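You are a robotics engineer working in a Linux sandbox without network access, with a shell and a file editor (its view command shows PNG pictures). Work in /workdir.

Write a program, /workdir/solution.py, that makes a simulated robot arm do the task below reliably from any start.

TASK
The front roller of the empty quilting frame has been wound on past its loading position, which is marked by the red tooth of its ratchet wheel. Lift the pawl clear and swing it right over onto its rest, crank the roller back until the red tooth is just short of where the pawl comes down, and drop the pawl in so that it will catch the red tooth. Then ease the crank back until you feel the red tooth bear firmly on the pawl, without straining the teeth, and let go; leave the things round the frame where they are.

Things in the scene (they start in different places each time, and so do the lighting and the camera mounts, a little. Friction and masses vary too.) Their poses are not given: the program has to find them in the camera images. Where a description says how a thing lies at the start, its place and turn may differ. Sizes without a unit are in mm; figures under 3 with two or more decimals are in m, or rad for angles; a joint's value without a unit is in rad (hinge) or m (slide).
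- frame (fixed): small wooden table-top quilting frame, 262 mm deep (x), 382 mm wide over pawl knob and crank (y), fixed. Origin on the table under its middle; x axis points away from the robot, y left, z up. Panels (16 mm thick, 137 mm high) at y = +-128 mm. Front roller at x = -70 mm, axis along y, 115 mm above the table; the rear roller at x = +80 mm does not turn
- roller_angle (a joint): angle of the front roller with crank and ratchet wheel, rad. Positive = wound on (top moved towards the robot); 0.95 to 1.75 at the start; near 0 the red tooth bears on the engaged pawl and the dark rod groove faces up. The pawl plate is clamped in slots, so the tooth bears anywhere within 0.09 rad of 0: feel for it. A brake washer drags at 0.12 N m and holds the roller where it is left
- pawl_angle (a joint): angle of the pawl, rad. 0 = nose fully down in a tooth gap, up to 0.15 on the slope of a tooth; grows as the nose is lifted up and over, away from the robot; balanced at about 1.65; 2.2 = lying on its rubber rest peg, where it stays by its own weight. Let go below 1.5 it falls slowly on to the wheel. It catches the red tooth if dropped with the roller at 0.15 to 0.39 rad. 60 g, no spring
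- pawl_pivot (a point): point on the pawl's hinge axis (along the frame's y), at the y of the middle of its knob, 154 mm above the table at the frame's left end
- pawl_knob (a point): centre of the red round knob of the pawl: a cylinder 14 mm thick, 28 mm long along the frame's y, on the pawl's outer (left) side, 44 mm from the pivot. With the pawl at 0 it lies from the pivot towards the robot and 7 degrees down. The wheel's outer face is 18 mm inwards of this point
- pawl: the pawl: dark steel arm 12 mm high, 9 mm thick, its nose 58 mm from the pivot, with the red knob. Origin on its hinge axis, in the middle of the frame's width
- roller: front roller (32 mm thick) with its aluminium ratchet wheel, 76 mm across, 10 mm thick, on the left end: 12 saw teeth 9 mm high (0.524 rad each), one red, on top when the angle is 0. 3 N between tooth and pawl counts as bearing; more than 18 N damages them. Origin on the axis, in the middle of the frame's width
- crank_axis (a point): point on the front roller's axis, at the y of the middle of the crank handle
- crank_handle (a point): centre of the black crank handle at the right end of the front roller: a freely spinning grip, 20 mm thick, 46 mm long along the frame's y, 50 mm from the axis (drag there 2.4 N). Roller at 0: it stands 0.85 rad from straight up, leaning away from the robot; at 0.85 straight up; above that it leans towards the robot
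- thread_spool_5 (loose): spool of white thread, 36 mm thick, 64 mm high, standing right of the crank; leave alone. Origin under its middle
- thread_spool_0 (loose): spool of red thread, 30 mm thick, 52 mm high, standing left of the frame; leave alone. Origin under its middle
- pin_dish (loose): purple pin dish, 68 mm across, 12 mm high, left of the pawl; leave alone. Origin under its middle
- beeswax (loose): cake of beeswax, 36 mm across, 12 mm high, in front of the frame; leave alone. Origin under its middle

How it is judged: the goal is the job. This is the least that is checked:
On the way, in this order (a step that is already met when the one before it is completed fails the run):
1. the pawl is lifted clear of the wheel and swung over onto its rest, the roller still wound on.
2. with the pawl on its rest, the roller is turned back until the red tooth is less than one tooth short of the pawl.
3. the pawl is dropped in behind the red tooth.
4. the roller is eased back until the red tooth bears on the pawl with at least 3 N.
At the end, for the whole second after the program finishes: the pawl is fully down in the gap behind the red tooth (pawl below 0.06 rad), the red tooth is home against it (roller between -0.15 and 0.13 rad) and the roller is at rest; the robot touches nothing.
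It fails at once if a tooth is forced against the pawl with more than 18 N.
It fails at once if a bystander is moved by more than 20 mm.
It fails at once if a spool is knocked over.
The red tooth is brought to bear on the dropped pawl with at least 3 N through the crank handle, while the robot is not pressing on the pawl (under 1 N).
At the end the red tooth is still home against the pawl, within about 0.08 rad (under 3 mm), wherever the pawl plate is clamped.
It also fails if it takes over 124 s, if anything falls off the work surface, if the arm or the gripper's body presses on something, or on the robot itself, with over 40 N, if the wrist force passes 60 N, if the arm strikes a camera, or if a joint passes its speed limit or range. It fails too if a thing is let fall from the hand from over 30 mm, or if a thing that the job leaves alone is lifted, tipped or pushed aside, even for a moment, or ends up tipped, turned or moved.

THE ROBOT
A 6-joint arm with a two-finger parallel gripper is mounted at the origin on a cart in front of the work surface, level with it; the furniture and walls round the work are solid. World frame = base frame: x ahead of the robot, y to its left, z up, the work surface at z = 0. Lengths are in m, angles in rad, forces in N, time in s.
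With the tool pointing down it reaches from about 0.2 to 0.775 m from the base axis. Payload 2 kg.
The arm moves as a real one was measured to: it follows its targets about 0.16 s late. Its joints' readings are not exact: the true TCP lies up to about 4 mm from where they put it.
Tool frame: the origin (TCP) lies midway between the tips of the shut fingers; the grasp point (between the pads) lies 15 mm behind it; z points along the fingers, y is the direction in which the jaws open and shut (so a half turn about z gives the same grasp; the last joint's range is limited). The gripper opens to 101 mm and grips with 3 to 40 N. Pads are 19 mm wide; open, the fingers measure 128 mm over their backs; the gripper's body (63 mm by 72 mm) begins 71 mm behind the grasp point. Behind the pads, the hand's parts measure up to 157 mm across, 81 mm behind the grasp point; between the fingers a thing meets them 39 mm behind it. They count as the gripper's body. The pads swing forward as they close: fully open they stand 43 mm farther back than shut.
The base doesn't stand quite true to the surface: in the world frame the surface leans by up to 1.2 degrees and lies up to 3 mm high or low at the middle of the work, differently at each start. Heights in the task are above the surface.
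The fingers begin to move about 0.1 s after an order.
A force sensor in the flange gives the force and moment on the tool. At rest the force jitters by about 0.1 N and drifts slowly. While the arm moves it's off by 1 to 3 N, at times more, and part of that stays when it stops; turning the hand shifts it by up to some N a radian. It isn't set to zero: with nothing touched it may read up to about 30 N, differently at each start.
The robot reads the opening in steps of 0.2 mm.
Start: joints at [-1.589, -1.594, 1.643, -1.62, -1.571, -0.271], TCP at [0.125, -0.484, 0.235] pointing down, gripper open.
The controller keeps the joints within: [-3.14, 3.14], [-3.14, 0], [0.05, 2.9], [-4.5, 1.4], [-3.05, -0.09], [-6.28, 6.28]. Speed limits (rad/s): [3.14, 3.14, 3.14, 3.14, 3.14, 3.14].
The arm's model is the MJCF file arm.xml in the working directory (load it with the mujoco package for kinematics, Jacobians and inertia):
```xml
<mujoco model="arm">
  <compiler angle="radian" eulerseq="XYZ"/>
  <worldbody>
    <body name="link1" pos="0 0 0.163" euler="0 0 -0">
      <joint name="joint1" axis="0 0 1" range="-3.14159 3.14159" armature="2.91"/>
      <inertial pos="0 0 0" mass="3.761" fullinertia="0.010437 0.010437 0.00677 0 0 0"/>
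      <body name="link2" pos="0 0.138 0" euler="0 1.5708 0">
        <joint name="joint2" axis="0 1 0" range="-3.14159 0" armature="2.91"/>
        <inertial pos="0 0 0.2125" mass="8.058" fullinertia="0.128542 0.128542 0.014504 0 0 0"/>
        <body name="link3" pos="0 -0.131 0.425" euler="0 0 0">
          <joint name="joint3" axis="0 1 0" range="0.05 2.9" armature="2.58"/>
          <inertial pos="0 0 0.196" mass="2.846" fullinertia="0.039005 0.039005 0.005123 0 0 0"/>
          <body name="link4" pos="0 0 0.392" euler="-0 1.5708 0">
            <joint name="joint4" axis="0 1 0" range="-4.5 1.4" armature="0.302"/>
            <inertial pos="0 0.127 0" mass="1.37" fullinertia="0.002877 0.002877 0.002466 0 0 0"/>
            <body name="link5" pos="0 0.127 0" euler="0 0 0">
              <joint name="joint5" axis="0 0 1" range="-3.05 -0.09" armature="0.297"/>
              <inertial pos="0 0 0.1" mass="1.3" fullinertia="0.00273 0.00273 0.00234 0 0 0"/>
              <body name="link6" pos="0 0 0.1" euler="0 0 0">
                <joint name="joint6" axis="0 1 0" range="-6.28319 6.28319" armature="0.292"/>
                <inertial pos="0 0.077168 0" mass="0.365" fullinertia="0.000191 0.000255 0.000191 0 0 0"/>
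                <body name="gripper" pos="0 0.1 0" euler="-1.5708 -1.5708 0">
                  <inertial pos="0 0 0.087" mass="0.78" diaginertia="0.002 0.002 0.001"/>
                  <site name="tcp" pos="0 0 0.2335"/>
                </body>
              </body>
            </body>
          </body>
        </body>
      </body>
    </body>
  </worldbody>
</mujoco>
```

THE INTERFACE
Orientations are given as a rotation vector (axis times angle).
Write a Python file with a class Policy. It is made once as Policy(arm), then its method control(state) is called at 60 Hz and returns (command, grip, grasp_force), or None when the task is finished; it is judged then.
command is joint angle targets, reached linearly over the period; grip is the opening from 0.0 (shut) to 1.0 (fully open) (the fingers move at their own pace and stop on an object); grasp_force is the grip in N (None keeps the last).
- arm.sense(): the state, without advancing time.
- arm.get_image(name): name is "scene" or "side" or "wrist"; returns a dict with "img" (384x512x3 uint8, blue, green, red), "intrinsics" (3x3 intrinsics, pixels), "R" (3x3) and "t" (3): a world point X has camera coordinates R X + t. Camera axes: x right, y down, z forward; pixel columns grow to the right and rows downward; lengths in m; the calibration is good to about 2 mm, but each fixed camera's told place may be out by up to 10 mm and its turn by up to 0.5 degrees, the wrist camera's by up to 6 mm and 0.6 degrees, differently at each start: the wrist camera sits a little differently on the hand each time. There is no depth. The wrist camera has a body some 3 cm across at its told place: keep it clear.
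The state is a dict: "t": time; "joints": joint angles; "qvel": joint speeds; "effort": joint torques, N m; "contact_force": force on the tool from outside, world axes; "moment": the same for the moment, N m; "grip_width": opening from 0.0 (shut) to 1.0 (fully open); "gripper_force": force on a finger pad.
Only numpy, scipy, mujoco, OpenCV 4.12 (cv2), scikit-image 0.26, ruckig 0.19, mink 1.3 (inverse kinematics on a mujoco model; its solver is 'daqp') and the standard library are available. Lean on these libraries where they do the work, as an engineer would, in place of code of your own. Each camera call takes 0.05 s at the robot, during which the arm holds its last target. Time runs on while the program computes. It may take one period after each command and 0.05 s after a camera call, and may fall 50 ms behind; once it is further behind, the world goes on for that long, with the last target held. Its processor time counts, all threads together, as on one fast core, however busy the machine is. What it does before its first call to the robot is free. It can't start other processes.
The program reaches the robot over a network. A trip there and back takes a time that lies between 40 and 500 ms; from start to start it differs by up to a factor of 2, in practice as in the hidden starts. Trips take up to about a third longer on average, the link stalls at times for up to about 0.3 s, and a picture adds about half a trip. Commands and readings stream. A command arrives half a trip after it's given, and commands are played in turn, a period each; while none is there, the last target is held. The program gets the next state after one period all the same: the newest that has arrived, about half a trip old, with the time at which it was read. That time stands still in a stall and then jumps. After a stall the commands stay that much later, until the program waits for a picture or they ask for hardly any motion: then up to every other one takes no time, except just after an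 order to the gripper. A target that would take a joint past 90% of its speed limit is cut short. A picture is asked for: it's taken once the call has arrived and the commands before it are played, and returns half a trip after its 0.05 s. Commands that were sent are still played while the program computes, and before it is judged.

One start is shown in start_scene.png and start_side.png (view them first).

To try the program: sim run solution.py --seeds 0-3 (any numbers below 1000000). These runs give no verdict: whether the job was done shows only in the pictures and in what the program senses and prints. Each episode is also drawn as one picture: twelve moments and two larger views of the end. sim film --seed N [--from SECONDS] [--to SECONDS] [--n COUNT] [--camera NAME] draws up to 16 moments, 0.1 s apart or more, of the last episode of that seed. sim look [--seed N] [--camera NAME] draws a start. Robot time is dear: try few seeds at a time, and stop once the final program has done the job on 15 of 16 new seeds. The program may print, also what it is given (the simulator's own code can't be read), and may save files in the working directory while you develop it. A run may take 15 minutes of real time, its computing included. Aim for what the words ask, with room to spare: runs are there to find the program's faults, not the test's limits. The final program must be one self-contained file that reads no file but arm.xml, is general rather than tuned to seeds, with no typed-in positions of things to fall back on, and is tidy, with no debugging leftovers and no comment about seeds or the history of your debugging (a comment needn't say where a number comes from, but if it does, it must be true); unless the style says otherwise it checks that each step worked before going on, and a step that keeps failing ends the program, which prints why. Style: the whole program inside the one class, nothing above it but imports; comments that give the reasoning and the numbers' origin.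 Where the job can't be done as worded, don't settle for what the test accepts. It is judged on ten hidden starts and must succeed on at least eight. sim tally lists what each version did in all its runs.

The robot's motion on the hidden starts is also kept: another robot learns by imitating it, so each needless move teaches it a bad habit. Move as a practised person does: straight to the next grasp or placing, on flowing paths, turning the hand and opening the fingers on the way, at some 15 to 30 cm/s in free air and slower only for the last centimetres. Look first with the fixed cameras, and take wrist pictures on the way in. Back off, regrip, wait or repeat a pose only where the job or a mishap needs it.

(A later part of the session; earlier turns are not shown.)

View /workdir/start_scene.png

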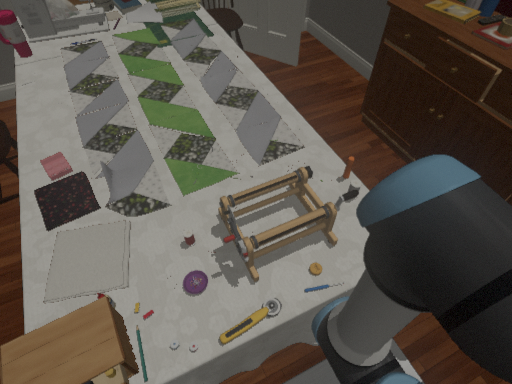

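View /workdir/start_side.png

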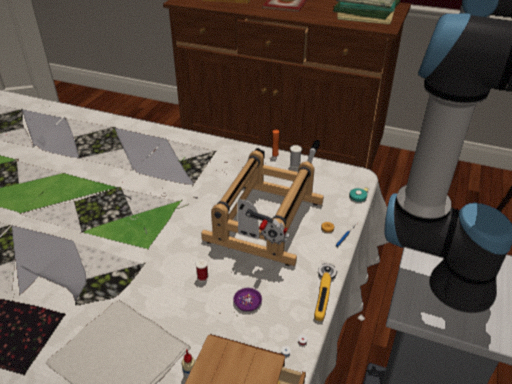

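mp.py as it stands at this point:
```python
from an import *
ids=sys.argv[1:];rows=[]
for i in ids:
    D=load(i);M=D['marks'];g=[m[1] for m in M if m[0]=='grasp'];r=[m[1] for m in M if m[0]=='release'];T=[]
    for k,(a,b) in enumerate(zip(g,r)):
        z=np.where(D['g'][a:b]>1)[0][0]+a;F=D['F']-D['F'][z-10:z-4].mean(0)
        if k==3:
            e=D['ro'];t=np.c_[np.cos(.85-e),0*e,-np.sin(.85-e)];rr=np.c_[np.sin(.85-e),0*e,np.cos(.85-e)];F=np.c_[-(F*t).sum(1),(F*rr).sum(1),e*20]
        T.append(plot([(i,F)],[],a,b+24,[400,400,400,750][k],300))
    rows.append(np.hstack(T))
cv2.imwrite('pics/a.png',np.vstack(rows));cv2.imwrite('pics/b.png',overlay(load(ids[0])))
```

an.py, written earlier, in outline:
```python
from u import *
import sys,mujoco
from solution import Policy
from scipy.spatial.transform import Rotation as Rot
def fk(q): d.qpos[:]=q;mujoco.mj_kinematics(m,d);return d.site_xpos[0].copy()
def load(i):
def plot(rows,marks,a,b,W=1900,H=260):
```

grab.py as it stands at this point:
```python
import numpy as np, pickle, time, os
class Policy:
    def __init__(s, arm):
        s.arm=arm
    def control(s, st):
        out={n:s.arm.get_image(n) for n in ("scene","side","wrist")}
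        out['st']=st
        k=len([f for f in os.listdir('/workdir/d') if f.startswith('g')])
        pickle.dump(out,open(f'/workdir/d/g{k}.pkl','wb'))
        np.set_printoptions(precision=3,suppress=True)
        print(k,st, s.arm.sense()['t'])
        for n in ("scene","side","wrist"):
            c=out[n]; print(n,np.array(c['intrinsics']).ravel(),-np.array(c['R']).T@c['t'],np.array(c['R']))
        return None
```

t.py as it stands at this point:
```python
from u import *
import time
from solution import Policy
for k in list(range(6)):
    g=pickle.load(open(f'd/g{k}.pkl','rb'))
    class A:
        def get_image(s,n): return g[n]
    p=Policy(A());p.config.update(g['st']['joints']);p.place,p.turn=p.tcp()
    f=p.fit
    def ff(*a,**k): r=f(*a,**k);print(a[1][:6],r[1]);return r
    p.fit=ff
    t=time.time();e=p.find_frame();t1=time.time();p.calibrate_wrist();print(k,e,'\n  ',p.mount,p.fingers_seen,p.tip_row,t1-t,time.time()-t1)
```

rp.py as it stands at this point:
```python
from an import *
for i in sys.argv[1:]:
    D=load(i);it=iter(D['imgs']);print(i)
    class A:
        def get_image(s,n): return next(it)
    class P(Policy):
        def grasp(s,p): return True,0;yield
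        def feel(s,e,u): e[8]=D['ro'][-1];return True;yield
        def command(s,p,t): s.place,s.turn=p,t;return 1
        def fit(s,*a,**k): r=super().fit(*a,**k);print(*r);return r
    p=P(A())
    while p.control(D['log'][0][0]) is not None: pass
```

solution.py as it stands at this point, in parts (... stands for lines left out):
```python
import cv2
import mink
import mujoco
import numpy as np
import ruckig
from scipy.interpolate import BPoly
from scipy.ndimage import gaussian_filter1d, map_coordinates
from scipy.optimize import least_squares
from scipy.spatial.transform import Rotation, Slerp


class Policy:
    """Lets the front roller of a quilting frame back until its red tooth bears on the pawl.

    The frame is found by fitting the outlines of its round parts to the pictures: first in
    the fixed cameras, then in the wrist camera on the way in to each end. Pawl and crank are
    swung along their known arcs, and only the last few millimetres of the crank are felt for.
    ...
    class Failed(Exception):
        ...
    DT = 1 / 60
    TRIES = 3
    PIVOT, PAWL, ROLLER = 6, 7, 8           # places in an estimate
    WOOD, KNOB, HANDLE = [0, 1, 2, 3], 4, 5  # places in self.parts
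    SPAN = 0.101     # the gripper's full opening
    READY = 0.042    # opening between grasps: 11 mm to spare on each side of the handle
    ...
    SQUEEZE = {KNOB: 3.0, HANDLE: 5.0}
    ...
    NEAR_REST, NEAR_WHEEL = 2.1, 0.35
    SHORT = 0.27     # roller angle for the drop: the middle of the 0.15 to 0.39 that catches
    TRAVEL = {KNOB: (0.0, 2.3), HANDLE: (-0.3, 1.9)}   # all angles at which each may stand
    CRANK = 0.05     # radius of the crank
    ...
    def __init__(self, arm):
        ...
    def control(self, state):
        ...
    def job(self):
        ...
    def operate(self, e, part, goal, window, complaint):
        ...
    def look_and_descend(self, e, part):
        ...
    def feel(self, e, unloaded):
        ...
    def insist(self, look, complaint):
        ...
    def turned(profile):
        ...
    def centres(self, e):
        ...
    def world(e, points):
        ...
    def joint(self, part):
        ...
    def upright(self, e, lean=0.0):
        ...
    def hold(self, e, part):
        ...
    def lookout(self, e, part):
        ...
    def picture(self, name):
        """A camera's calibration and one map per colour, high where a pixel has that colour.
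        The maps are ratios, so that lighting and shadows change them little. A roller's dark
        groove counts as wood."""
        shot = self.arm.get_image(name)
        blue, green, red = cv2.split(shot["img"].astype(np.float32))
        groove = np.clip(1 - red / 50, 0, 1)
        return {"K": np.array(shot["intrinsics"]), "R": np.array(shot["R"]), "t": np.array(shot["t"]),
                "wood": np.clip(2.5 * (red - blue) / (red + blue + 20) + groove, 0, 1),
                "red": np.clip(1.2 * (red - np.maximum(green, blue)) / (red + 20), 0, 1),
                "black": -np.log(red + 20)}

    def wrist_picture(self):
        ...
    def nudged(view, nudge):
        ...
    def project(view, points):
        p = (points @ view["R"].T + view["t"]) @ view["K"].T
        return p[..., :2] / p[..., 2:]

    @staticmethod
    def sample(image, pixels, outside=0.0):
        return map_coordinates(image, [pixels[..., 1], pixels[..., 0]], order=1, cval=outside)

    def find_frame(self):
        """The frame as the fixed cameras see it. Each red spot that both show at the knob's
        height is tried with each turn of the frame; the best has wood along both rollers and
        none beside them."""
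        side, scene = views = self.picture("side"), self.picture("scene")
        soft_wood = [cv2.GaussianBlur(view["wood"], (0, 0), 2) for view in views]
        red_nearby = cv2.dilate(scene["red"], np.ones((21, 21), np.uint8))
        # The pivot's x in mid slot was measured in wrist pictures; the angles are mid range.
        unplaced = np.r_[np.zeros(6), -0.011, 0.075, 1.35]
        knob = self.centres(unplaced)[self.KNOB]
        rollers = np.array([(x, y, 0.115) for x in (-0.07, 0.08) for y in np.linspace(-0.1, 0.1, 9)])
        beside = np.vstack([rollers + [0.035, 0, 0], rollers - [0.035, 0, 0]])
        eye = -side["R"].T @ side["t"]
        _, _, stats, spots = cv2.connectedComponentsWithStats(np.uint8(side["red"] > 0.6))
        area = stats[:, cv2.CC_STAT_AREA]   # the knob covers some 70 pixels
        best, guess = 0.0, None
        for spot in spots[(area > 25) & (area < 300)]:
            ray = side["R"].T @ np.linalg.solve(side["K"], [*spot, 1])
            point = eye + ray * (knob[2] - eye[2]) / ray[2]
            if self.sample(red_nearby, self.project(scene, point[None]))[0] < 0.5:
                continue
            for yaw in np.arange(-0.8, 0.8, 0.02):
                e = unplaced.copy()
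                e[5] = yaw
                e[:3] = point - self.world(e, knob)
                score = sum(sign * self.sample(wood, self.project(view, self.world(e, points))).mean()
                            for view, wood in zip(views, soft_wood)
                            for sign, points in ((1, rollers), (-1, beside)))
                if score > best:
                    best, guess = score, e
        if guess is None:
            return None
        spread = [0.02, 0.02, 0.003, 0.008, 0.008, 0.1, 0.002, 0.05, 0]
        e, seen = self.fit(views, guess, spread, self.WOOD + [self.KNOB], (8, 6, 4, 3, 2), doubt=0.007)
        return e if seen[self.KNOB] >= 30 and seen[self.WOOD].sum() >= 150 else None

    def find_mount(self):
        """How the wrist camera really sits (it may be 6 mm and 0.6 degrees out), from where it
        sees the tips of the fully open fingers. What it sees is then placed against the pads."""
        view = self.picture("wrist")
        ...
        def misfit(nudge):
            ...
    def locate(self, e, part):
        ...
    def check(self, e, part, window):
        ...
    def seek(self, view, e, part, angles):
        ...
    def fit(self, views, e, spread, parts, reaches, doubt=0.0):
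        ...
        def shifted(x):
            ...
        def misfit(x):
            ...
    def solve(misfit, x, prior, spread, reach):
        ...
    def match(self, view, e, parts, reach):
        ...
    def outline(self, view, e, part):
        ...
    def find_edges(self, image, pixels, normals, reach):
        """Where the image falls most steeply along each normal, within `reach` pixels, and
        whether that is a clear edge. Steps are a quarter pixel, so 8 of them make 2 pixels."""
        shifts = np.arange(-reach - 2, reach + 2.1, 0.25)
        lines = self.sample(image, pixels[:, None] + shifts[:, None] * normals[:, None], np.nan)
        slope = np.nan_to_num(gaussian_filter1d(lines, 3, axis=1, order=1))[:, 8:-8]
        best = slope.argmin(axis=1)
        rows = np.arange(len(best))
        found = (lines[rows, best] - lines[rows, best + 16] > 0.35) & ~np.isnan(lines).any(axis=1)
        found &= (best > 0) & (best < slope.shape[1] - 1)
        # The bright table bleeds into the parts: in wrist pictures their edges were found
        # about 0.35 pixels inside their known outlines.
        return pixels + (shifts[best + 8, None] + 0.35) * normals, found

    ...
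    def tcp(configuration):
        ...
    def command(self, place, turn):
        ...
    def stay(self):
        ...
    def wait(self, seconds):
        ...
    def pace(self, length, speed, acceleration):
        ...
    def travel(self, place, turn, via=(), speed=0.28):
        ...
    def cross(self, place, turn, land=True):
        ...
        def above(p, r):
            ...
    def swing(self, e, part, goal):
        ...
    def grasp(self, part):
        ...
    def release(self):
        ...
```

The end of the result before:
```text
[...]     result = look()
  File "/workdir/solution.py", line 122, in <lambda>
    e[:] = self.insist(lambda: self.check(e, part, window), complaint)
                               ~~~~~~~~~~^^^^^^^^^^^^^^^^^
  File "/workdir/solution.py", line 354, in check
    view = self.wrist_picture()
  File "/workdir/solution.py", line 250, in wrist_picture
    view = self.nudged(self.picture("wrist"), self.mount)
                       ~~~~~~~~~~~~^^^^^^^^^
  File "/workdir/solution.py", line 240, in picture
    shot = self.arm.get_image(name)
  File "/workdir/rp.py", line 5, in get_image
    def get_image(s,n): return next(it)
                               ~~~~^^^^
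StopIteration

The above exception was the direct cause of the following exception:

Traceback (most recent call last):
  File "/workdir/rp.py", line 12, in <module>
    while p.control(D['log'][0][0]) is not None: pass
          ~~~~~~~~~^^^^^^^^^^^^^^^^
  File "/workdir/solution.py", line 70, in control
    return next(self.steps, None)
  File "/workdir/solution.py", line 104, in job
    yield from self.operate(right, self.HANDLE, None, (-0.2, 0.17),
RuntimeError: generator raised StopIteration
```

```bash
cd /workdir; sed -i "s/e\[8\]=D\['ro'\]\[-1\];/e[8]=D['ro'][-1];s.command(*s.hold(e,5));/" rp.py; python rp.py 653 656 442 | grep -v '^\[.*80   0'
cat solution.py devtail.py > dev.py; sim run dev.py --seeds 10-13 | tee out; python mp.py $(grep -oP 'ID \K\d+' out)
```

View /workdir/pics/a.png

```text
653
[ 0.5809 -0.0704  0.0073 -0.0015 -0.0054 -0.2912 -0.0092  0.0843  1.35  ] [16 36 20 44 36  0]
[ 0.5811 -0.0692  0.0068 -0.0023 -0.0059 -0.291  -0.009   2.21    1.35  ] [10 10 13 14 33  0]
[ 0.5816 -0.0688  0.0054  0.0012 -0.0071 -0.2835 -0.009   2.21    1.5863] [37 29  0 29  0 40]
[ 0.5809 -0.0684  0.0048  0.0014 -0.0075 -0.284  -0.009   2.21    0.2797] [ 0 20  0 20  0 37]
[ 0.5803 -0.0696  0.007  -0.002  -0.007  -0.2909 -0.0088  0.1356  1.35  ] [ 8 21 11 27 30  0]
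[ 0.581  -0.0682  0.0046  0.0013 -0.0075 -0.2841 -0.009   2.21   -0.0979] [ 0 15  1  8  0 37]
Done: the red tooth bears on the pawl, roller at -0.10 rad.
656
[ 0.5772  0.0383  0.0034  0.      0.0107 -0.1833 -0.011   0.0706  1.35  ] [16 24 21 44 36  0]
[ 0.5776  0.0391  0.0028 -0.0006  0.0107 -0.1833 -0.0109  2.2122  1.35  ] [10 10 13 13 33  0]
[ 0.5762  0.0399  0.0032 -0.0017  0.0096 -0.1803 -0.0109  2.2122  1.201 ] [31 50  0 42  0 40]
[ 0.5755  0.0401  0.003  -0.0018  0.0095 -0.1804 -0.0109  2.2122  0.2713] [ 0 21  2 12  0 37]
[ 0.5771  0.0388  0.0034 -0.0003  0.0099 -0.1833 -0.0108  0.0802  1.35  ] [ 8 13 11 27 35  0]
[ 0.5755  0.0401  0.003  -0.0018  0.0095 -0.1803 -0.0109  2.2122 -0.0027] [ 0 16  1  6  0 38]
Done: the red tooth bears on the pawl, roller at -0.00 rad.
442
[ 0.583  -0.0405  0.0037  0.0002 -0.0041 -0.1927 -0.0087  0.1033  1.35  ] [15 26 19 42 36  0]
[ 0.5832 -0.0412  0.0036  0.0004 -0.0047 -0.1924 -0.0087  2.1839  1.35  ] [10 10 13 14 34  0]
[ 0.5825 -0.041   0.0006  0.0024 -0.0027 -0.184  -0.0087  2.1839  1.4272] [40 27  0 22  0 40]
[ 0.5823 -0.0408  0.0004  0.0023 -0.0026 -0.1842 -0.0087  2.1839  0.2867] [ 0 21  0 20  0 39]
[ 0.5828 -0.041   0.0038  0.0004 -0.0051 -0.1923 -0.0088  0.0916  1.35  ] [ 8 22 11 28 35  0]
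[ 0.5824 -0.0407  0.0003  0.0022 -0.0025 -0.184  -0.0087  2.1839 -0.0508] [ 0 16  2  8  0 40]
Done: the red tooth bears on the pawl, roller at -0.05 rad.
seed 10: ran (4.27 s)
  peaks (forces smoothed over 0.04 s; joint_speed as a share of its limit): {'wrist_N': 0.02, 'joint_speed': 0.0}
  printed:
    ID 268
    0.0 fit [ 1.117  -1.344  -0.0002 -0.0003 -0.0001  0.627  -0.0109  0.0726  1.35  ] [ 4  0  0  0 10  0] d [-1.7  1.1 -0.2] 0.06s
    Stopped: the fixed cameras do not show the frame
seed 11: ran (32.63 s)
  peaks (forces smoothed over 0.04 s; joint_speed as a share of its limit): {'wrist_N': 10.73, 'joint_speed': 0.57}
  printed:
    ID 432
    0.0 fit [ 0.5679 -0.0555 -0.0006 -0.0014 -0.0023 -0.0535 -0.01    0.0845  1.35  ] [ 76 108 102  99  80   0] d [ 9.   3.  -0.6] 0.12s
    mount [ 0.0006  0.0056  0.0028 -0.0021  0.0006  0.003 ]
    4.1 fit [ 0.5635 -0.058   0.0001 -0.0039 -0.0078 -0.0528 -0.0083  0.0814  1.35  ] [16 36 20 43 36  0] d [-4.4 -2.6  0.7] 0.04s
    8.5 fit [ 0.564  -0.0571  0.0007 -0.0043 -0.0081 -0.0529 -0.0082  2.2297  1.35  ] [11 11 13 14 32  0] d [0.5 1.  0.6] 0.04s
    11.0 fit [ 0.5612 -0.0558 -0.0002 -0.0052 -0.0083 -0.0516 -0.0082  2.2297  1.0655] [36 32  0 33  0 40] d [-2.7  1.3 -0.9] 0.04s
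    14.7 fit [ 0.5613 -0.0557 -0.0002 -0.0055 -0.0082 -0.0516 -0.0082  2.2297  0.2714] [ 0 28  0 40  0 40] d [0.1 0.1 0. ] 0.02s
    20.3 fit [ 0.5637 -0.0574  0.0006 -0.0042 -0.0083 -0.0532 -0.008   0.1138  1.35  ] [ 9 19 12 29 35  0] d [-0.3 -0.3 -0.1] 0.03s
    30.0 fit [ 0.5613 -0.0557 -0.0002 -0.0055 -0.0081 -0.0515 -0.0082  2.2297 -0.096 ] [ 0 13  4  2  0 40] d [ 0. -0.  0.] 0.04s
    Done: the red tooth bears on the pawl, roller at -0.10 rad.
seed 12: ran (33.32 s)
  peaks (forces smoothed over 0.04 s; joint_speed as a share of its limit): {'wrist_N': 7.71, 'joint_speed': 0.5}
  printed:
    ID 840
    0.0 fit [ 0.5924 -0.0557  0.0001 -0.0054 -0.0121 -0.5465 -0.0124  0.0341  1.35  ] [119 131 141  61  80   0] d [-2.  -5.5  0.1] 0.08s
    mount [-0.0017  0.0011 -0.0041 -0.0008 -0.0005  0.0005]
    4.8 fit [ 0.5903 -0.0557  0.0062 -0.0089 -0.0256 -0.5491 -0.0117  0.0299  1.35  ] [16 34 19 40 36  0] d [-2.1 -0.   6.1] 0.06s
    9.5 fit [ 0.5899 -0.0558  0.0054 -0.0092 -0.026  -0.549  -0.0117  2.2013  1.35  ] [ 9  9 12 12 34  0] d [-0.4 -0.1 -0.8] 0.03s
    12.1 fit [ 0.5903 -0.0557  0.0054 -0.008  -0.0272 -0.5482 -0.0117  2.2013  1.2199] [37 23  0 23  0 40] d [ 0.4  0.1 -0. ] 0.04s
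    16.2 fit [ 0.5899 -0.0552  0.0048 -0.0081 -0.027  -0.548  -0.0117  2.2013  0.2677] [ 0 27  0 22  0 40] d [-0.4  0.5 -0.5] 0.04s
    22.1 fit [ 0.5895 -0.0556  0.006  -0.0093 -0.0269 -0.549  -0.0116  0.059   1.35  ] [ 7 20 10 26 35  0] d [-0.4  0.2  0.6] 0.04s
    30.4 fit [ 0.5899 -0.0552  0.0045 -0.0082 -0.0268 -0.5476 -0.0117  2.2013  0.041 ] [ 0 21  5 11  0 40] d [ 0.1  0.  -0.3] 0.02s
    Done: the red tooth bears on the pawl, roller at 0.04 rad.
seed 13: ran (37.02 s, 0.17 s of it while the program computed)
  peaks (forces smoothed over 0.04 s; joint_speed as a share of its limit): {'wrist_N': 10.91, 'joint_speed': 0.56}
  printed:
    ID 019
    0.0 fit [ 0.5979 -0.0649  0.0003 -0.0016  0.0136 -0.0991 -0.0099  0.084   1.35  ] [ 94 109 120 102  80   0] d [-3.   0.1  0.3] 0.10s
    mount [ 0.0017  0.0025 -0.0027 -0.0012  0.0013  0.0017]
    4.8 fit [ 0.6024 -0.0663  0.004  -0.0039  0.0082 -0.091  -0.0085  0.0818  1.35  ] [15 29 19 42 36  0] d [ 4.5 -1.4  3.7] 0.04s
    9.5 fit [ 0.6029 -0.0647  0.0047 -0.0045  0.0081 -0.0909 -0.0083  2.2191  1.35  ] [10 10 12 13 33  0] d [0.6 1.5 0.7] 0.03s
    12.2 fit [ 0.6014 -0.0645  0.0017 -0.006   0.013  -0.0855 -0.0083  2.2191  1.0095] [37 25  0 35  0 39] d [-1.5  0.2 -3. ] 0.16s
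    16.2 fit [ 0.6014 -0.064   0.0015 -0.0063  0.013  -0.0858 -0.0083  2.2191  0.2649] [ 0 21  3 40  0 36] d [ 0.   0.5 -0.2] 0.03s
    22.1 fit [ 0.6022 -0.065   0.0044 -0.0044  0.008  -0.0909 -0.0081  0.133   1.35  ] [ 7 20 11 26 35  0] d [-0.7 -0.3 -0.3] 0.02s
    33.9 fit [ 0.6014 -0.0638  0.0012 -0.0065  0.0132 -0.0856 -0.0083  2.2191 -0.1027] [ 0  8  5  4  0 38] d [ 0.   0.2 -0.3] 0.04s
    Done: the red tooth bears on the pawl, roller at -0.10 rad.
seed 11 drawn, picture: /workdir/pics/film_15_11.png
seed 12 drawn, picture: /workdir/pics/film_15_12.png
seed 13 drawn, picture: /workdir/pics/film_15_13.png
4 run
Traceback (most recent call last):
  File "/workdir/mp.py", line 10, in <module>
    rows.append(np.hstack(T))
                ~~~~~~~~~^^^
ValueError: need at least one array to concatenate
```

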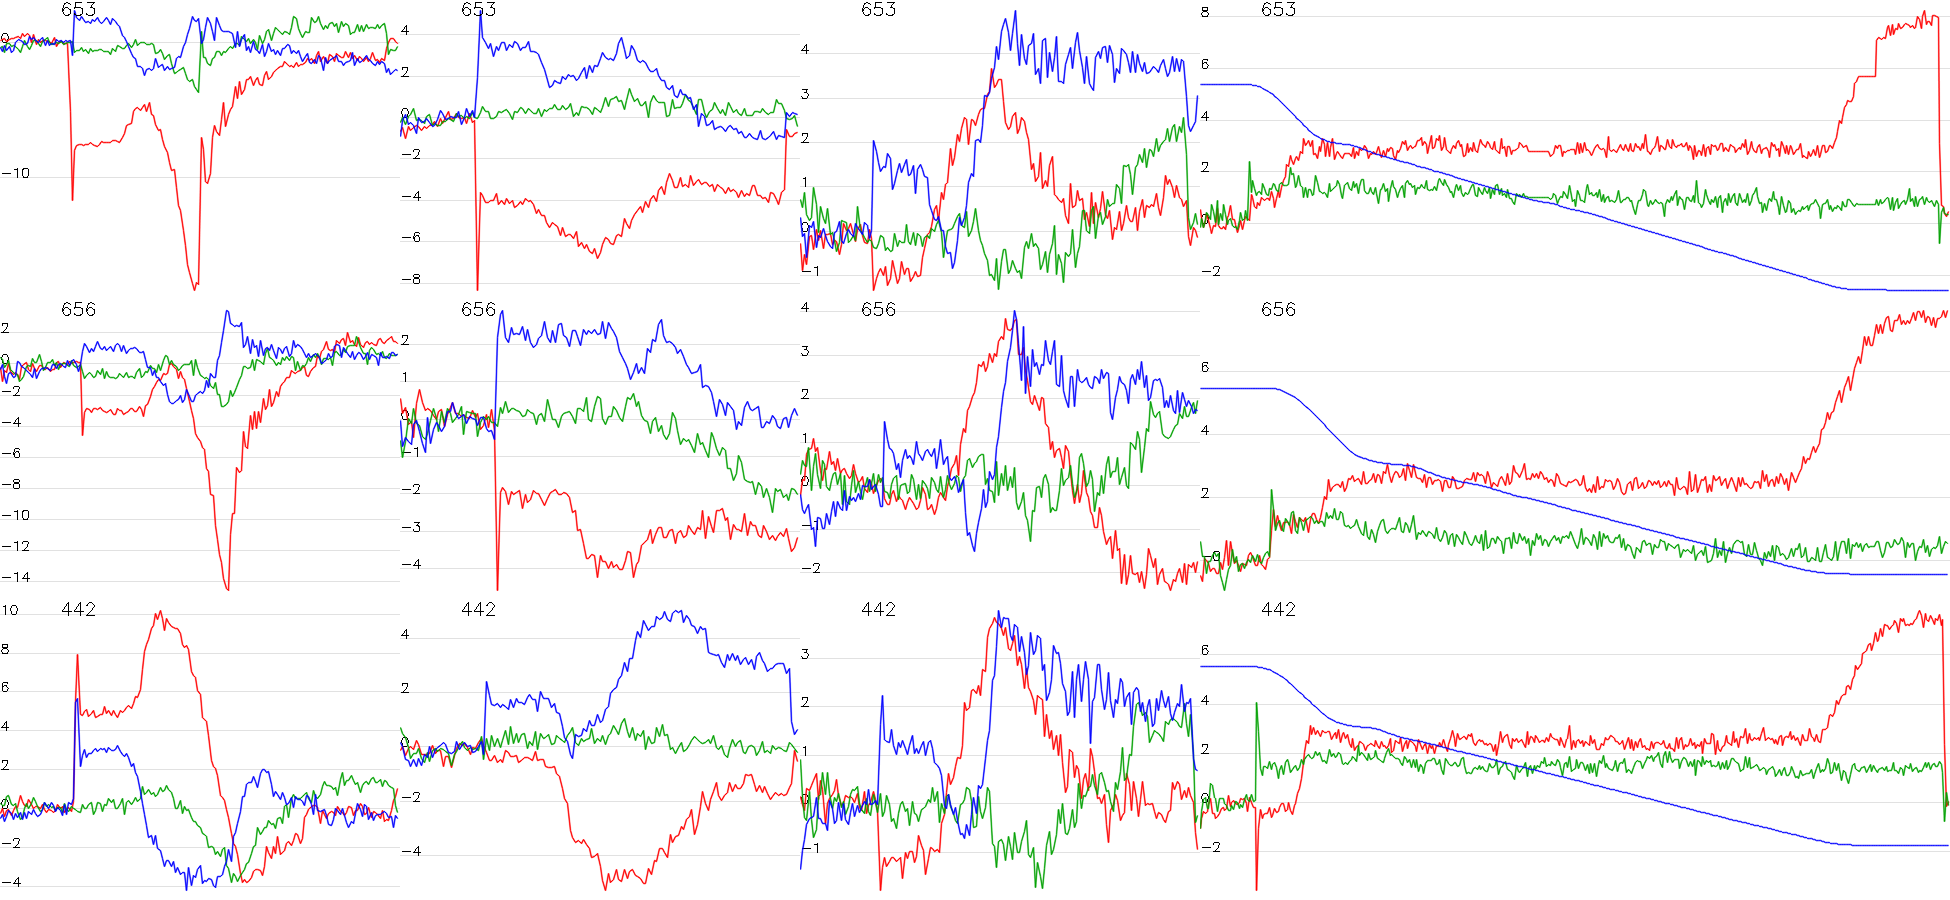

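```bash
cd /workdir; python mp.py 432 840 019; python - <<'E'
from an import *
log,imgs,fits,marks=pickle.load(open('d/r268.pkl','rb'))
class A:
    def get_image(s,n): return imgs[n]
p=Policy(A());T=[];U=[]
for i in(0,1):
    v=p.picture(i);T.append(cv2.resize(imgs[i]['img'],None,fx=2,fy=2,interpolation=cv2.INTER_CUBIC));U.append(cv2.cvtColor(cv2.resize(np.uint8(v['red']*255),None,fx=2,fy=2),cv2.COLOR_GRAY2BGR))
    n,_,st,c=cv2.connectedComponentsWithStats(np.uint8(v['red']>.6));print([(tuple(c[k].round()),st[k,4]) for k in range(n) if st[k,4]>15][:40])
cv2.imwrite('pics/b.png',np.vstack([np.hstack(T),np.hstack(U)]))
E
```

View /workdir/pics/b.png

View /workdir/pics/a.png

```text
[((np.float64(255.0), np.float64(192.0)), np.int32(196515)), ((np.float64(270.0), np.float64(5.0)), np.int32(29)), ((np.float64(294.0), np.float64(10.0)), np.int32(19)), ((np.float64(242.0), np.float64(210.0)), np.int32(18))]
[((np.float64(255.0), np.float64(192.0)), np.int32(196514)), ((np.float64(476.0), np.float64(34.0)), np.int32(24)), ((np.float64(499.0), np.float64(46.0)), np.int32(21)), ((np.float64(142.0), np.float64(312.0)), np.int32(20))]
```

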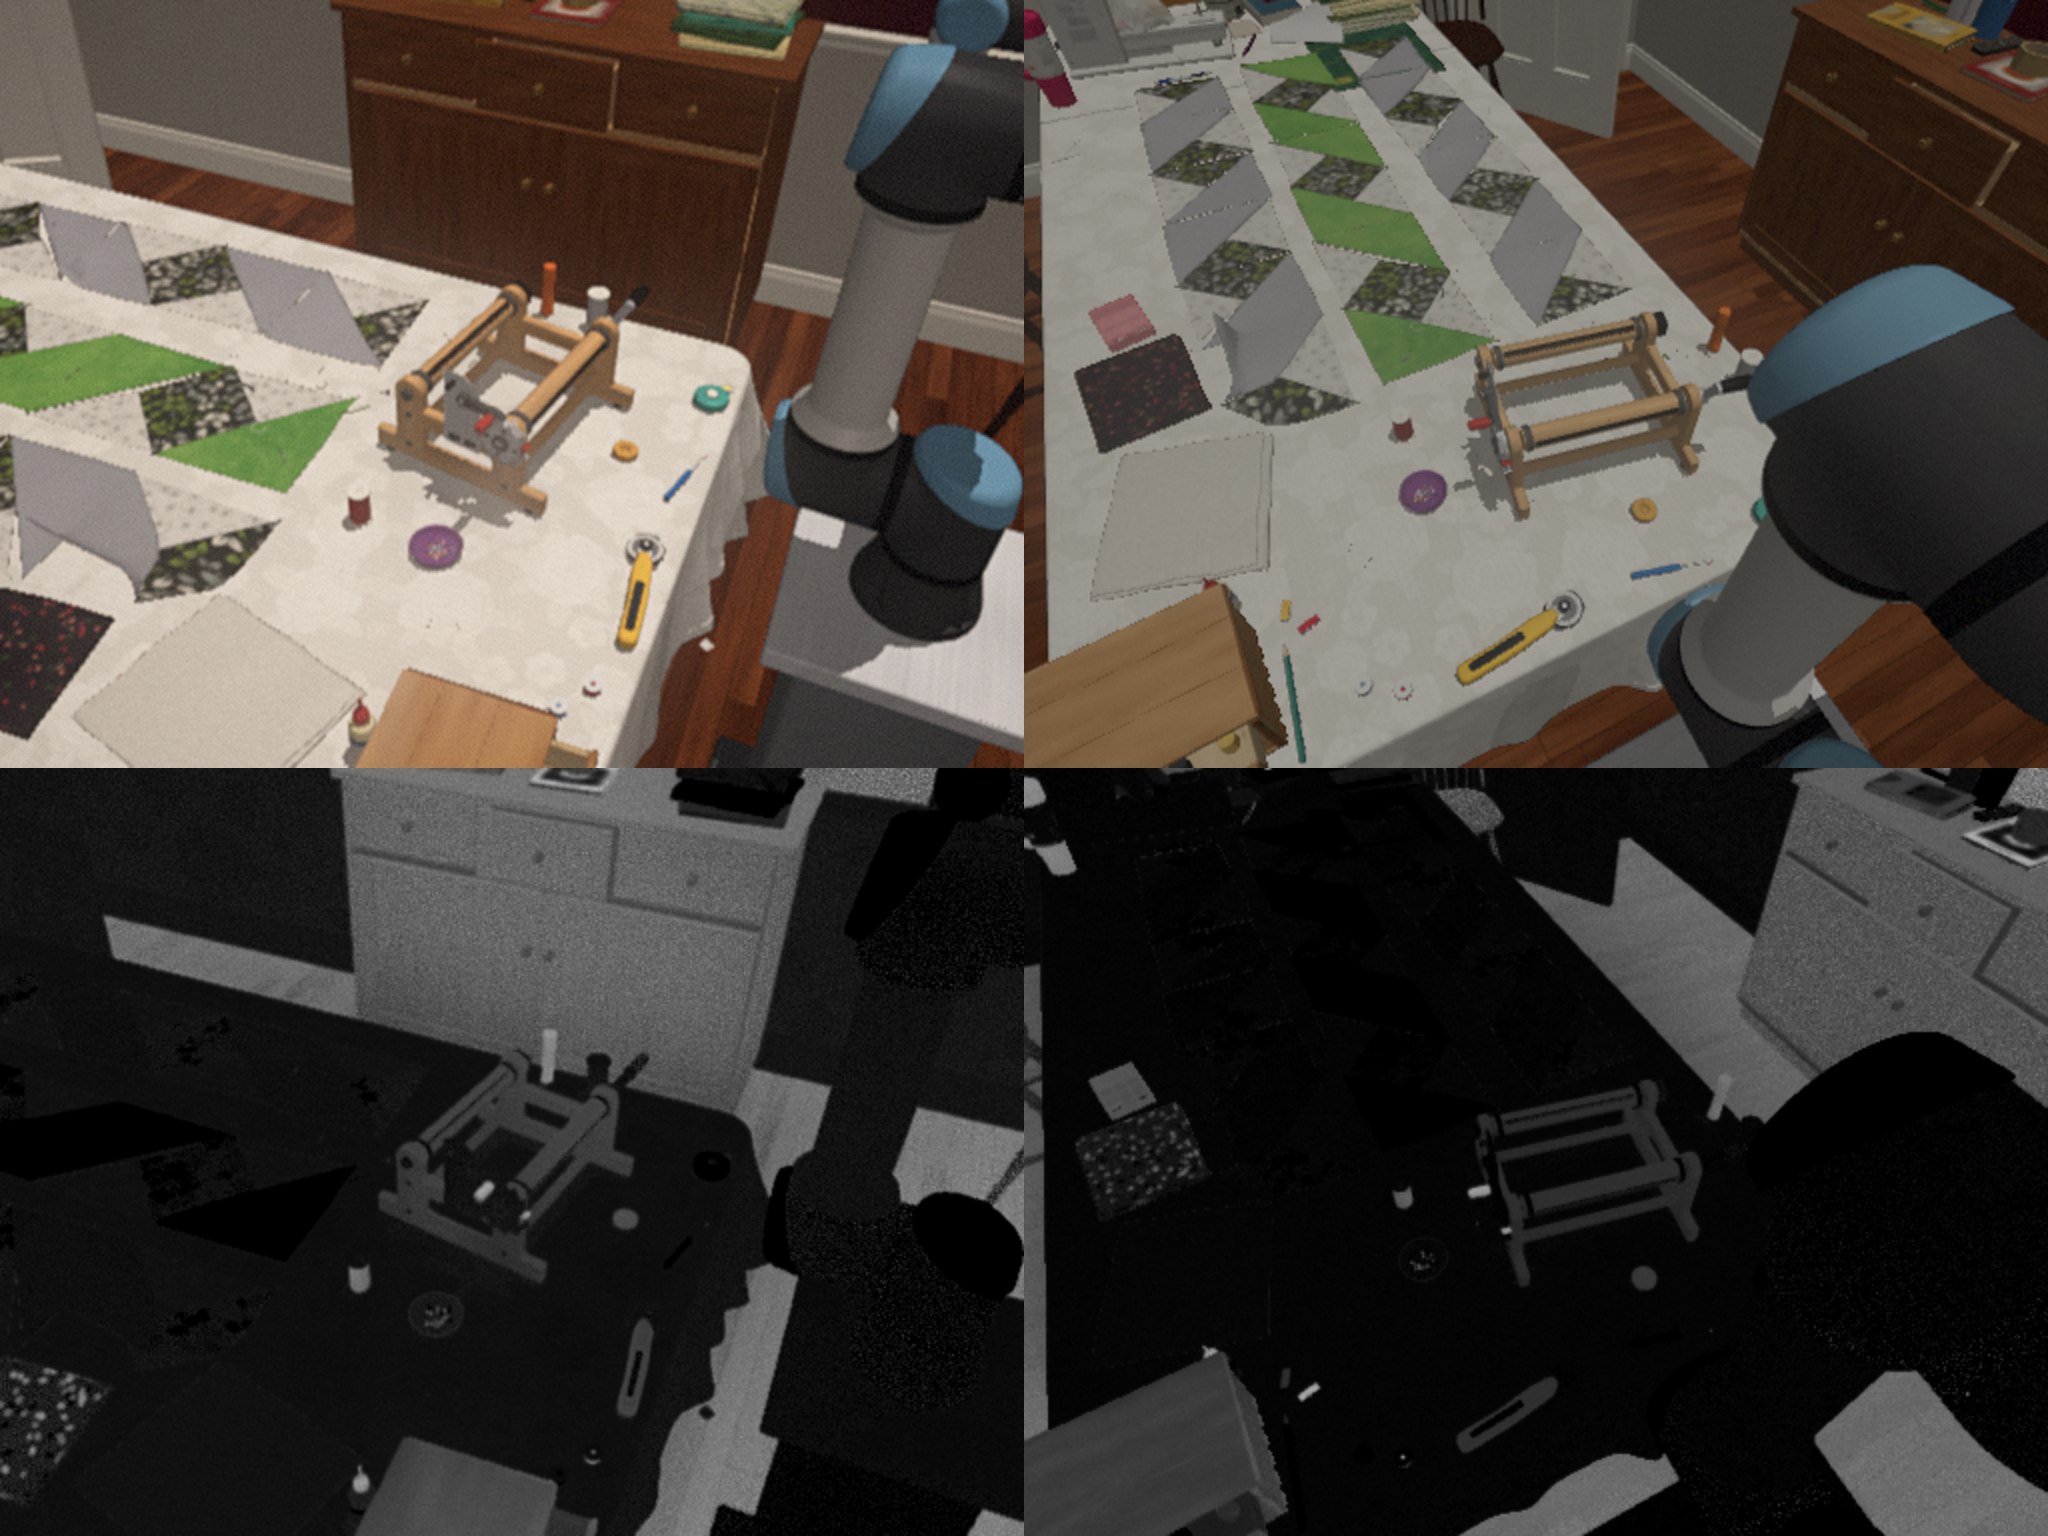

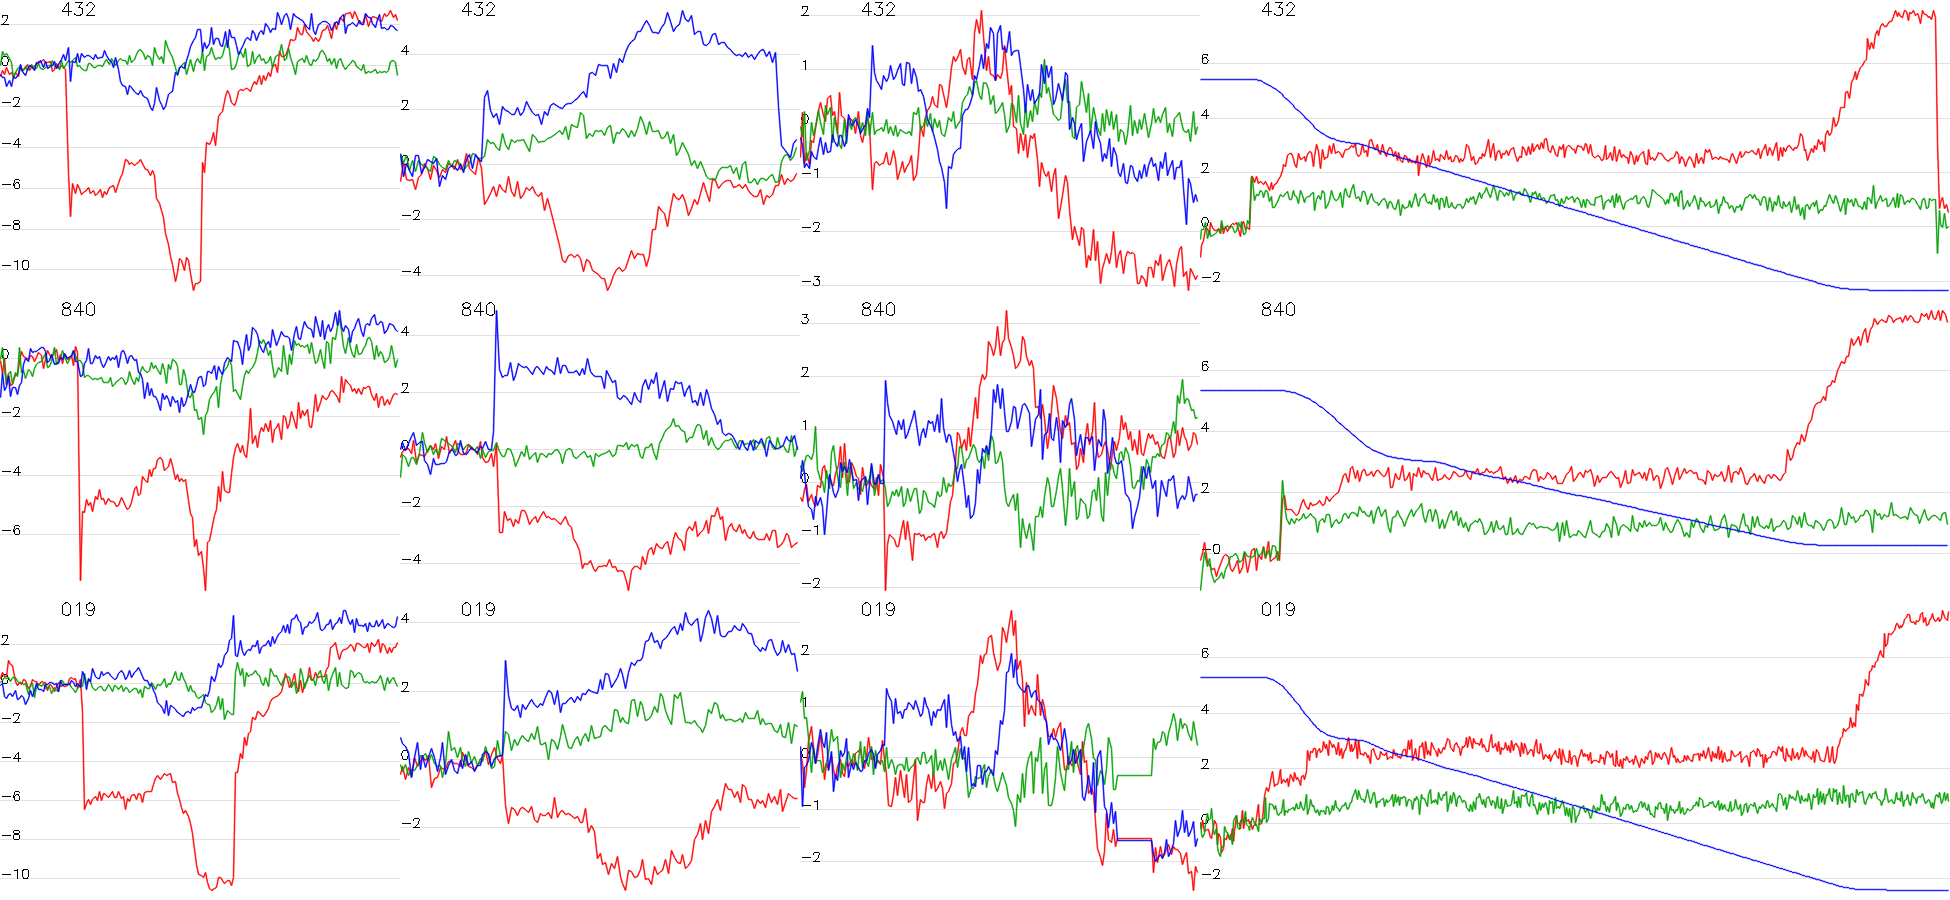

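```bash
cd /workdir; python - <<'E'
s=open('solution.py').read()
def rep(a,b):
    global s
    assert s.count(a)==1,a
    s=s.replace(a,b)
a=s.index("    def find_frame(");b=s.index("        spread = [0.02, 0.02, 0.003")
s=s[:a]+'''    def find_frame(self):
        """The frame as the fixed cameras see it. Each of the reddest spots in the side view is
        taken for the knob and tried with each turn of the frame. The best try has red at the
        knob in both views, wood along both rollers and none beside them."""
        side, scene = views = self.picture("side"), self.picture("scene")
        soft_wood = [cv2.GaussianBlur(view["wood"], (0, 0), 2) for view in views]
        # The knob is some 6 pixels thick, and the cameras disagree by up to about 10.
        side_red, scene_red = (cv2.GaussianBlur(view["red"], (0, 0), 1.5) - cv2.GaussianBlur(view["red"], (0, 0), 6)
                               for view in views)
        red_nearby = cv2.dilate(scene_red, np.ones((21, 21), np.uint8))
        # The pivot's x in mid slot was measured in wrist pictures; the angles are mid range.
        unplaced = np.r_[np.zeros(6), -0.011, 0.075, 1.35]
        knob = self.centres(unplaced)[self.KNOB]
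        rollers = np.array([(x, y, 0.115) for x in (-0.07, 0.08) for y in np.linspace(-0.1, 0.1, 9)])
        beside = np.vstack([rollers + [0.035, 0, 0], rollers - [0.035, 0, 0]])
        eye = -side["R"].T @ side["t"]
        best, guess = 0.0, None
        for row, column in peak_local_max(side_red, min_distance=5, num_peaks=12):
            ray = side["R"].T @ np.linalg.solve(side["K"], [column, row, 1])
            point = eye + ray * (knob[2] - eye[2]) / ray[2]
            if not 0.2 < np.hypot(*point[:2]) < 0.8:   # out of the arm's reach
                continue
            redness = min(side_red[row, column], self.sample(red_nearby, self.project(scene, point[None]))[0])
            for yaw in np.arange(-1.0, 1.0, 0.025):
                e = unplaced.copy()
                e[5] = yaw
                e[:3] = point - self.world(e, knob)
                wood = sum(sign * self.sample(soft, self.project(view, self.world(e, points))).mean()
                           for view, soft in zip(views, soft_wood)
                           for sign, points in ((1, rollers), (-1, beside)))
                if wood > 0 and wood * redness > best:
                    best, guess = wood * redness, e
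        if guess is None:
            return None
'''+s[b:]
rep("Rotation, Slerp\n","Rotation, Slerp\nfrom skimage.feature import peak_local_max\n")
rep('''        The maps are ratios, so that lighting and shadows change them little. A roller's dark
        groove counts as wood."""
        shot = self.arm.get_image(name)
        blue, green, red = cv2.split(shot["img"].astype(np.float32))
''','''        The maps are ratios, so that lighting and shadows change them little, and the brightest
        quarter of the picture, mostly tablecloth, sets what is white. A roller's dark groove
        counts as wood."""
        shot = self.arm.get_image(name)
        image = np.float32(shot["img"])
        some = image[::4, ::4].reshape(-1, 3)
        white = np.median(some[some[:, 0] >= np.percentile(some[:, 0], 75)], axis=0)
        blue, green, red = cv2.split(image * np.float32(200 / white))
''')
rep("best + 16] > 0.35)","best + 16] > 0.25)")
open('solution.py','w').write(s)
E
sed -i "s|k=len(.*|k='s%d'%int(abs(st['contact_force'][0])*1e6)|; s|        print(k,st.*|        print(k);return None|" grab.py; sim run grab.py --seeds 20-35 | grep -c ran
cat > t.py <<'E'
from an import *
import glob,time
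rng=np.random.default_rng(0)
def aug(im,sat=1,gain=1,cast=(1,1,1),noise=0,blur=0,gam=1,veil=0):
    f=im.astype(np.float32);g=f.mean(2,keepdims=True);f=np.clip(g+(f-g)*sat,0,255)*np.array(cast)*gain+veil;f=255*(f/255)**gam
    if blur:f=cv2.GaussianBlur(f,(0,0),blur)
    return np.uint8(np.clip(f+rng.normal(0,noise,f.shape),0,255))
AUG=[{},dict(sat=.7,noise=3),dict(gain=.55,noise=3),dict(cast=(.8,.95,1.1),gam=.8,blur=.8),dict(cast=(1.1,1,.82),gam=1.25,sat=1.2),dict(veil=20,gain=1.2,noise=2)]
if __name__=='__main__':
  G=[pickle.load(open(f,'rb')) for f in sorted(glob.glob('d/g*.pkl'))]
  for f in sorted(glob.glob('d/r*.pkl')):
    log,I,*_=pickle.load(open(f,'rb'))
    if f[3:6] in('268','432','840','019'):G.append(dict(side=I[0],scene=I[1],wrist=I[2] if f[3:6]!='268' else G[0]['wrist'],st=log[0][0]))
  for g in G:
    out=[]
    for a in AUG:
        class A:
            def get_image(s,n): return {**g[n],'img':aug(g[n]['img'],**a)}
        p=Policy(A());p.commanded.update(g['st']['joints']);p.place,p.turn=p.tcp(p.commanded)
        f=p.fit;S=[]
        def ff(*a,**k): r=f(*a,**k);S.append(r[1]);return r
        p.fit=ff
        t=time.time();e=p.find_frame();t=time.time()-t;mo=p.find_mount()
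        if not a: e0,m0=e,mo;print(None if e is None else e[[0,1,5]],None if mo is None else (mo[:3]*1e3).round(1),'%.2f'%t,end=' ')
        out.append(('FAIL' if e is None else '%.0f'%(abs(e-e0)[:3].max()*1e3))+'/%d/%d/'%(S[0][:4].sum(),S[0][4])+('FAIL' if mo is None else '%.1f'%(abs(mo-m0)[:3].max()*1e3)))
    print(*out)
E
python t.py
```

```text
16
[ 0.5538 -0.0258  0.2433] [-1.2  2.2 -2.5] 0.24 0/255/80/0.0 0/246/80/0.0 1/248/80/0.0 0/257/80/0.5 0/261/80/0.0 0/254/80/0.1
[ 0.5727 -0.0669 -0.3015] [ 0.4  5.3 -0.8] 0.33 0/470/80/0.0 3/349/80/0.0 1/421/80/0.0 0/465/80/0.3 0/475/80/0.1 1/442/80/0.0
[ 0.5829 -0.0328 -0.2069] [-0.3  5.8  1.7] 0.23 0/447/80/0.0 0/444/80/0.1 1/448/80/0.1 0/450/80/0.5 0/451/80/0.0 0/447/80/0.1
[ 0.5787  0.0365 -0.1888] [-5.   4.2 -0.3] 0.40 0/471/80/0.0 0/452/80/0.1 0/457/80/0.0 1/454/80/0.4 0/475/80/0.0 1/461/80/0.0
[ 0.5442 -0.0513 -0.09  ] [ 0.2 -2.7  1. ] 0.37 0/401/80/0.0 1/396/80/0.0 0/400/80/0.0 1/394/80/0.4 1/402/80/0.1 0/395/80/0.0
[0.5996 0.0115 0.2023] [-1.1 -0.4  4. ] 0.34 0/336/80/0.0 0/299/80/0.0 0/322/80/0.0 0/318/80/0.3 0/355/80/0.0 0/327/80/0.0
[ 0.5796 -0.006   0.3638] [-1.2  4.3  3.2] 0.32 0/250/80/0.0 0/243/80/0.0 1/248/80/0.1 0/250/80/0.4 1/261/80/0.0 0/243/80/0.0
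[ 0.5655 -0.0631 -0.1267] [2.2 0.9 1.5] 0.23 0/431/80/0.0 0/417/80/0.0 0/430/80/0.0 1/425/80/0.4 1/432/80/0.1 0/431/80/0.0
[ 0.5773 -0.0311 -0.1633] [-0.5  3.2  2.1] 0.24 0/406/80/0.0 1/283/80/0.0 0/373/80/0.0 1/365/80/0.5 0/423/80/0.0 0/355/80/0.0
[0.5768 0.0318 0.3288] [-2.   2.  -2.7] 0.36 0/260/80/0.0 0/245/80/0.0 0/255/80/0.1 0/259/80/0.4 1/271/80/0.0 0/259/80/0.0
[ 0.5905 -0.0726 -0.0384] [-2.4  6.6 -0.3] 0.24 0/393/80/0.0 0/384/80/0.0 0/390/80/0.0 0/390/80/0.4 0/399/80/0.1 0/392/80/0.0
[ 0.537  -0.1062 -0.3468] [-0.2  4.2  4.6] 0.32 0/469/80/0.0 0/439/80/0.0 1/471/80/0.1 0/463/80/0.6 1/472/80/0.0 1/469/80/0.0
[ 0.5676 -0.0621 -0.0723] [-0.9  0.4 -2.2] 0.24 0/391/60/0.0 4/391/80/0.1 4/393/80/0.1 4/392/80/0.5 6/403/80/0.1 4/391/80/0.0
[ 0.532  -0.0795 -0.1602] [-0.8  5.6 -1.9] 0.21 0/429/80/0.0 1/412/80/0.1 0/426/80/0.1 0/416/80/0.5 0/440/80/0.0 0/417/80/0.0
[ 0.6292 -0.0521 -0.3577] [-1.  -3.4 -0.6] 0.27 0/454/80/0.0 0/407/80/0.0 0/451/80/0.0 0/439/80/0.5 0/481/80/0.1 0/432/80/0.0
[ 0.5998 -0.0181 -0.0258] [-3.5 -1.2  1.2] 0.22 0/375/80/0.0 0/276/80/0.0 0/345/80/0.0 1/355/80/0.5 0/402/80/0.0 0/349/80/0.1
[0.6341 0.0086 0.3603] [ 3.  -0.9 -1.7] 0.21 0/305/80/0.0 0/191/80/0.0 0/252/80/0.1 1/268/80/0.4 0/321/80/0.1 0/274/80/0.1
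[ 0.5801 -0.0121 -0.1583] [-1.1  2.1 -2.3] 0.22 0/456/80/0.0 1/444/80/0.0 0/456/80/0.1 0/451/80/0.3 0/467/80/0.0 0/451/80/0.0
[ 0.587  -0.0036  0.2364] [-4.8  4.4  0.1] 0.23 0/316/80/0.0 0/292/80/0.1 1/309/80/0.1 0/306/80/0.5 0/327/80/0.0 1/310/80/0.0
[ 0.5704 -0.0481 -0.5413] [-0.6  4.4 -4.4] 0.29 0/518/77/0.0 0/488/77/0.0 1/506/77/0.0 0/517/77/0.4 0/518/79/0.0 0/517/79/0.0
[ 0.5634 -0.0358 -0.052 ] [-3.3  5.4 -0.1] 0.22 0/369/80/0.0 0/254/80/0.0 0/336/80/0.0 0/337/80/0.4 0/379/80/0.1 0/341/80/0.0
[ 0.5428 -0.0103  0.3127] [-5.5 -2.8  0.6] 0.26 0/252/80/0.0 0/245/77/0.0 0/251/78/0.1 1/248/80/0.5 1/256/80/0.1 3/246/64/0.1
[ 0.598  -0.0648 -0.0984] [ 1.7  2.5 -2.7] 0.22 0/436/80/0.0 0/431/80/0.0 0/428/80/0.0 1/427/80/0.3 0/435/80/0.0 0/428/80/0.0
[ 0.5547 -0.0727 -0.1646] [-1.2  2.2 -2.5] 0.27 0/388/80/0.0 1/328/80/0.0 1/391/80/0.0 1/385/80/0.4 0/395/80/0.1 0/386/80/0.0
[ 0.5679 -0.0547 -0.0526] [0.6 5.7 2.8] 0.32 0/389/80/0.0 6/379/60/0.0 1/383/80/0.0 6/383/58/0.4 0/392/80/0.0 6/382/59/0.1
[ 0.5923 -0.0564 -0.5462] [-1.7  1.  -4.1] 0.22 0/511/80/0.0 0/458/80/0.0 0/482/80/0.1 1/464/80/0.4 0/528/80/0.1 0/466/80/0.0
```

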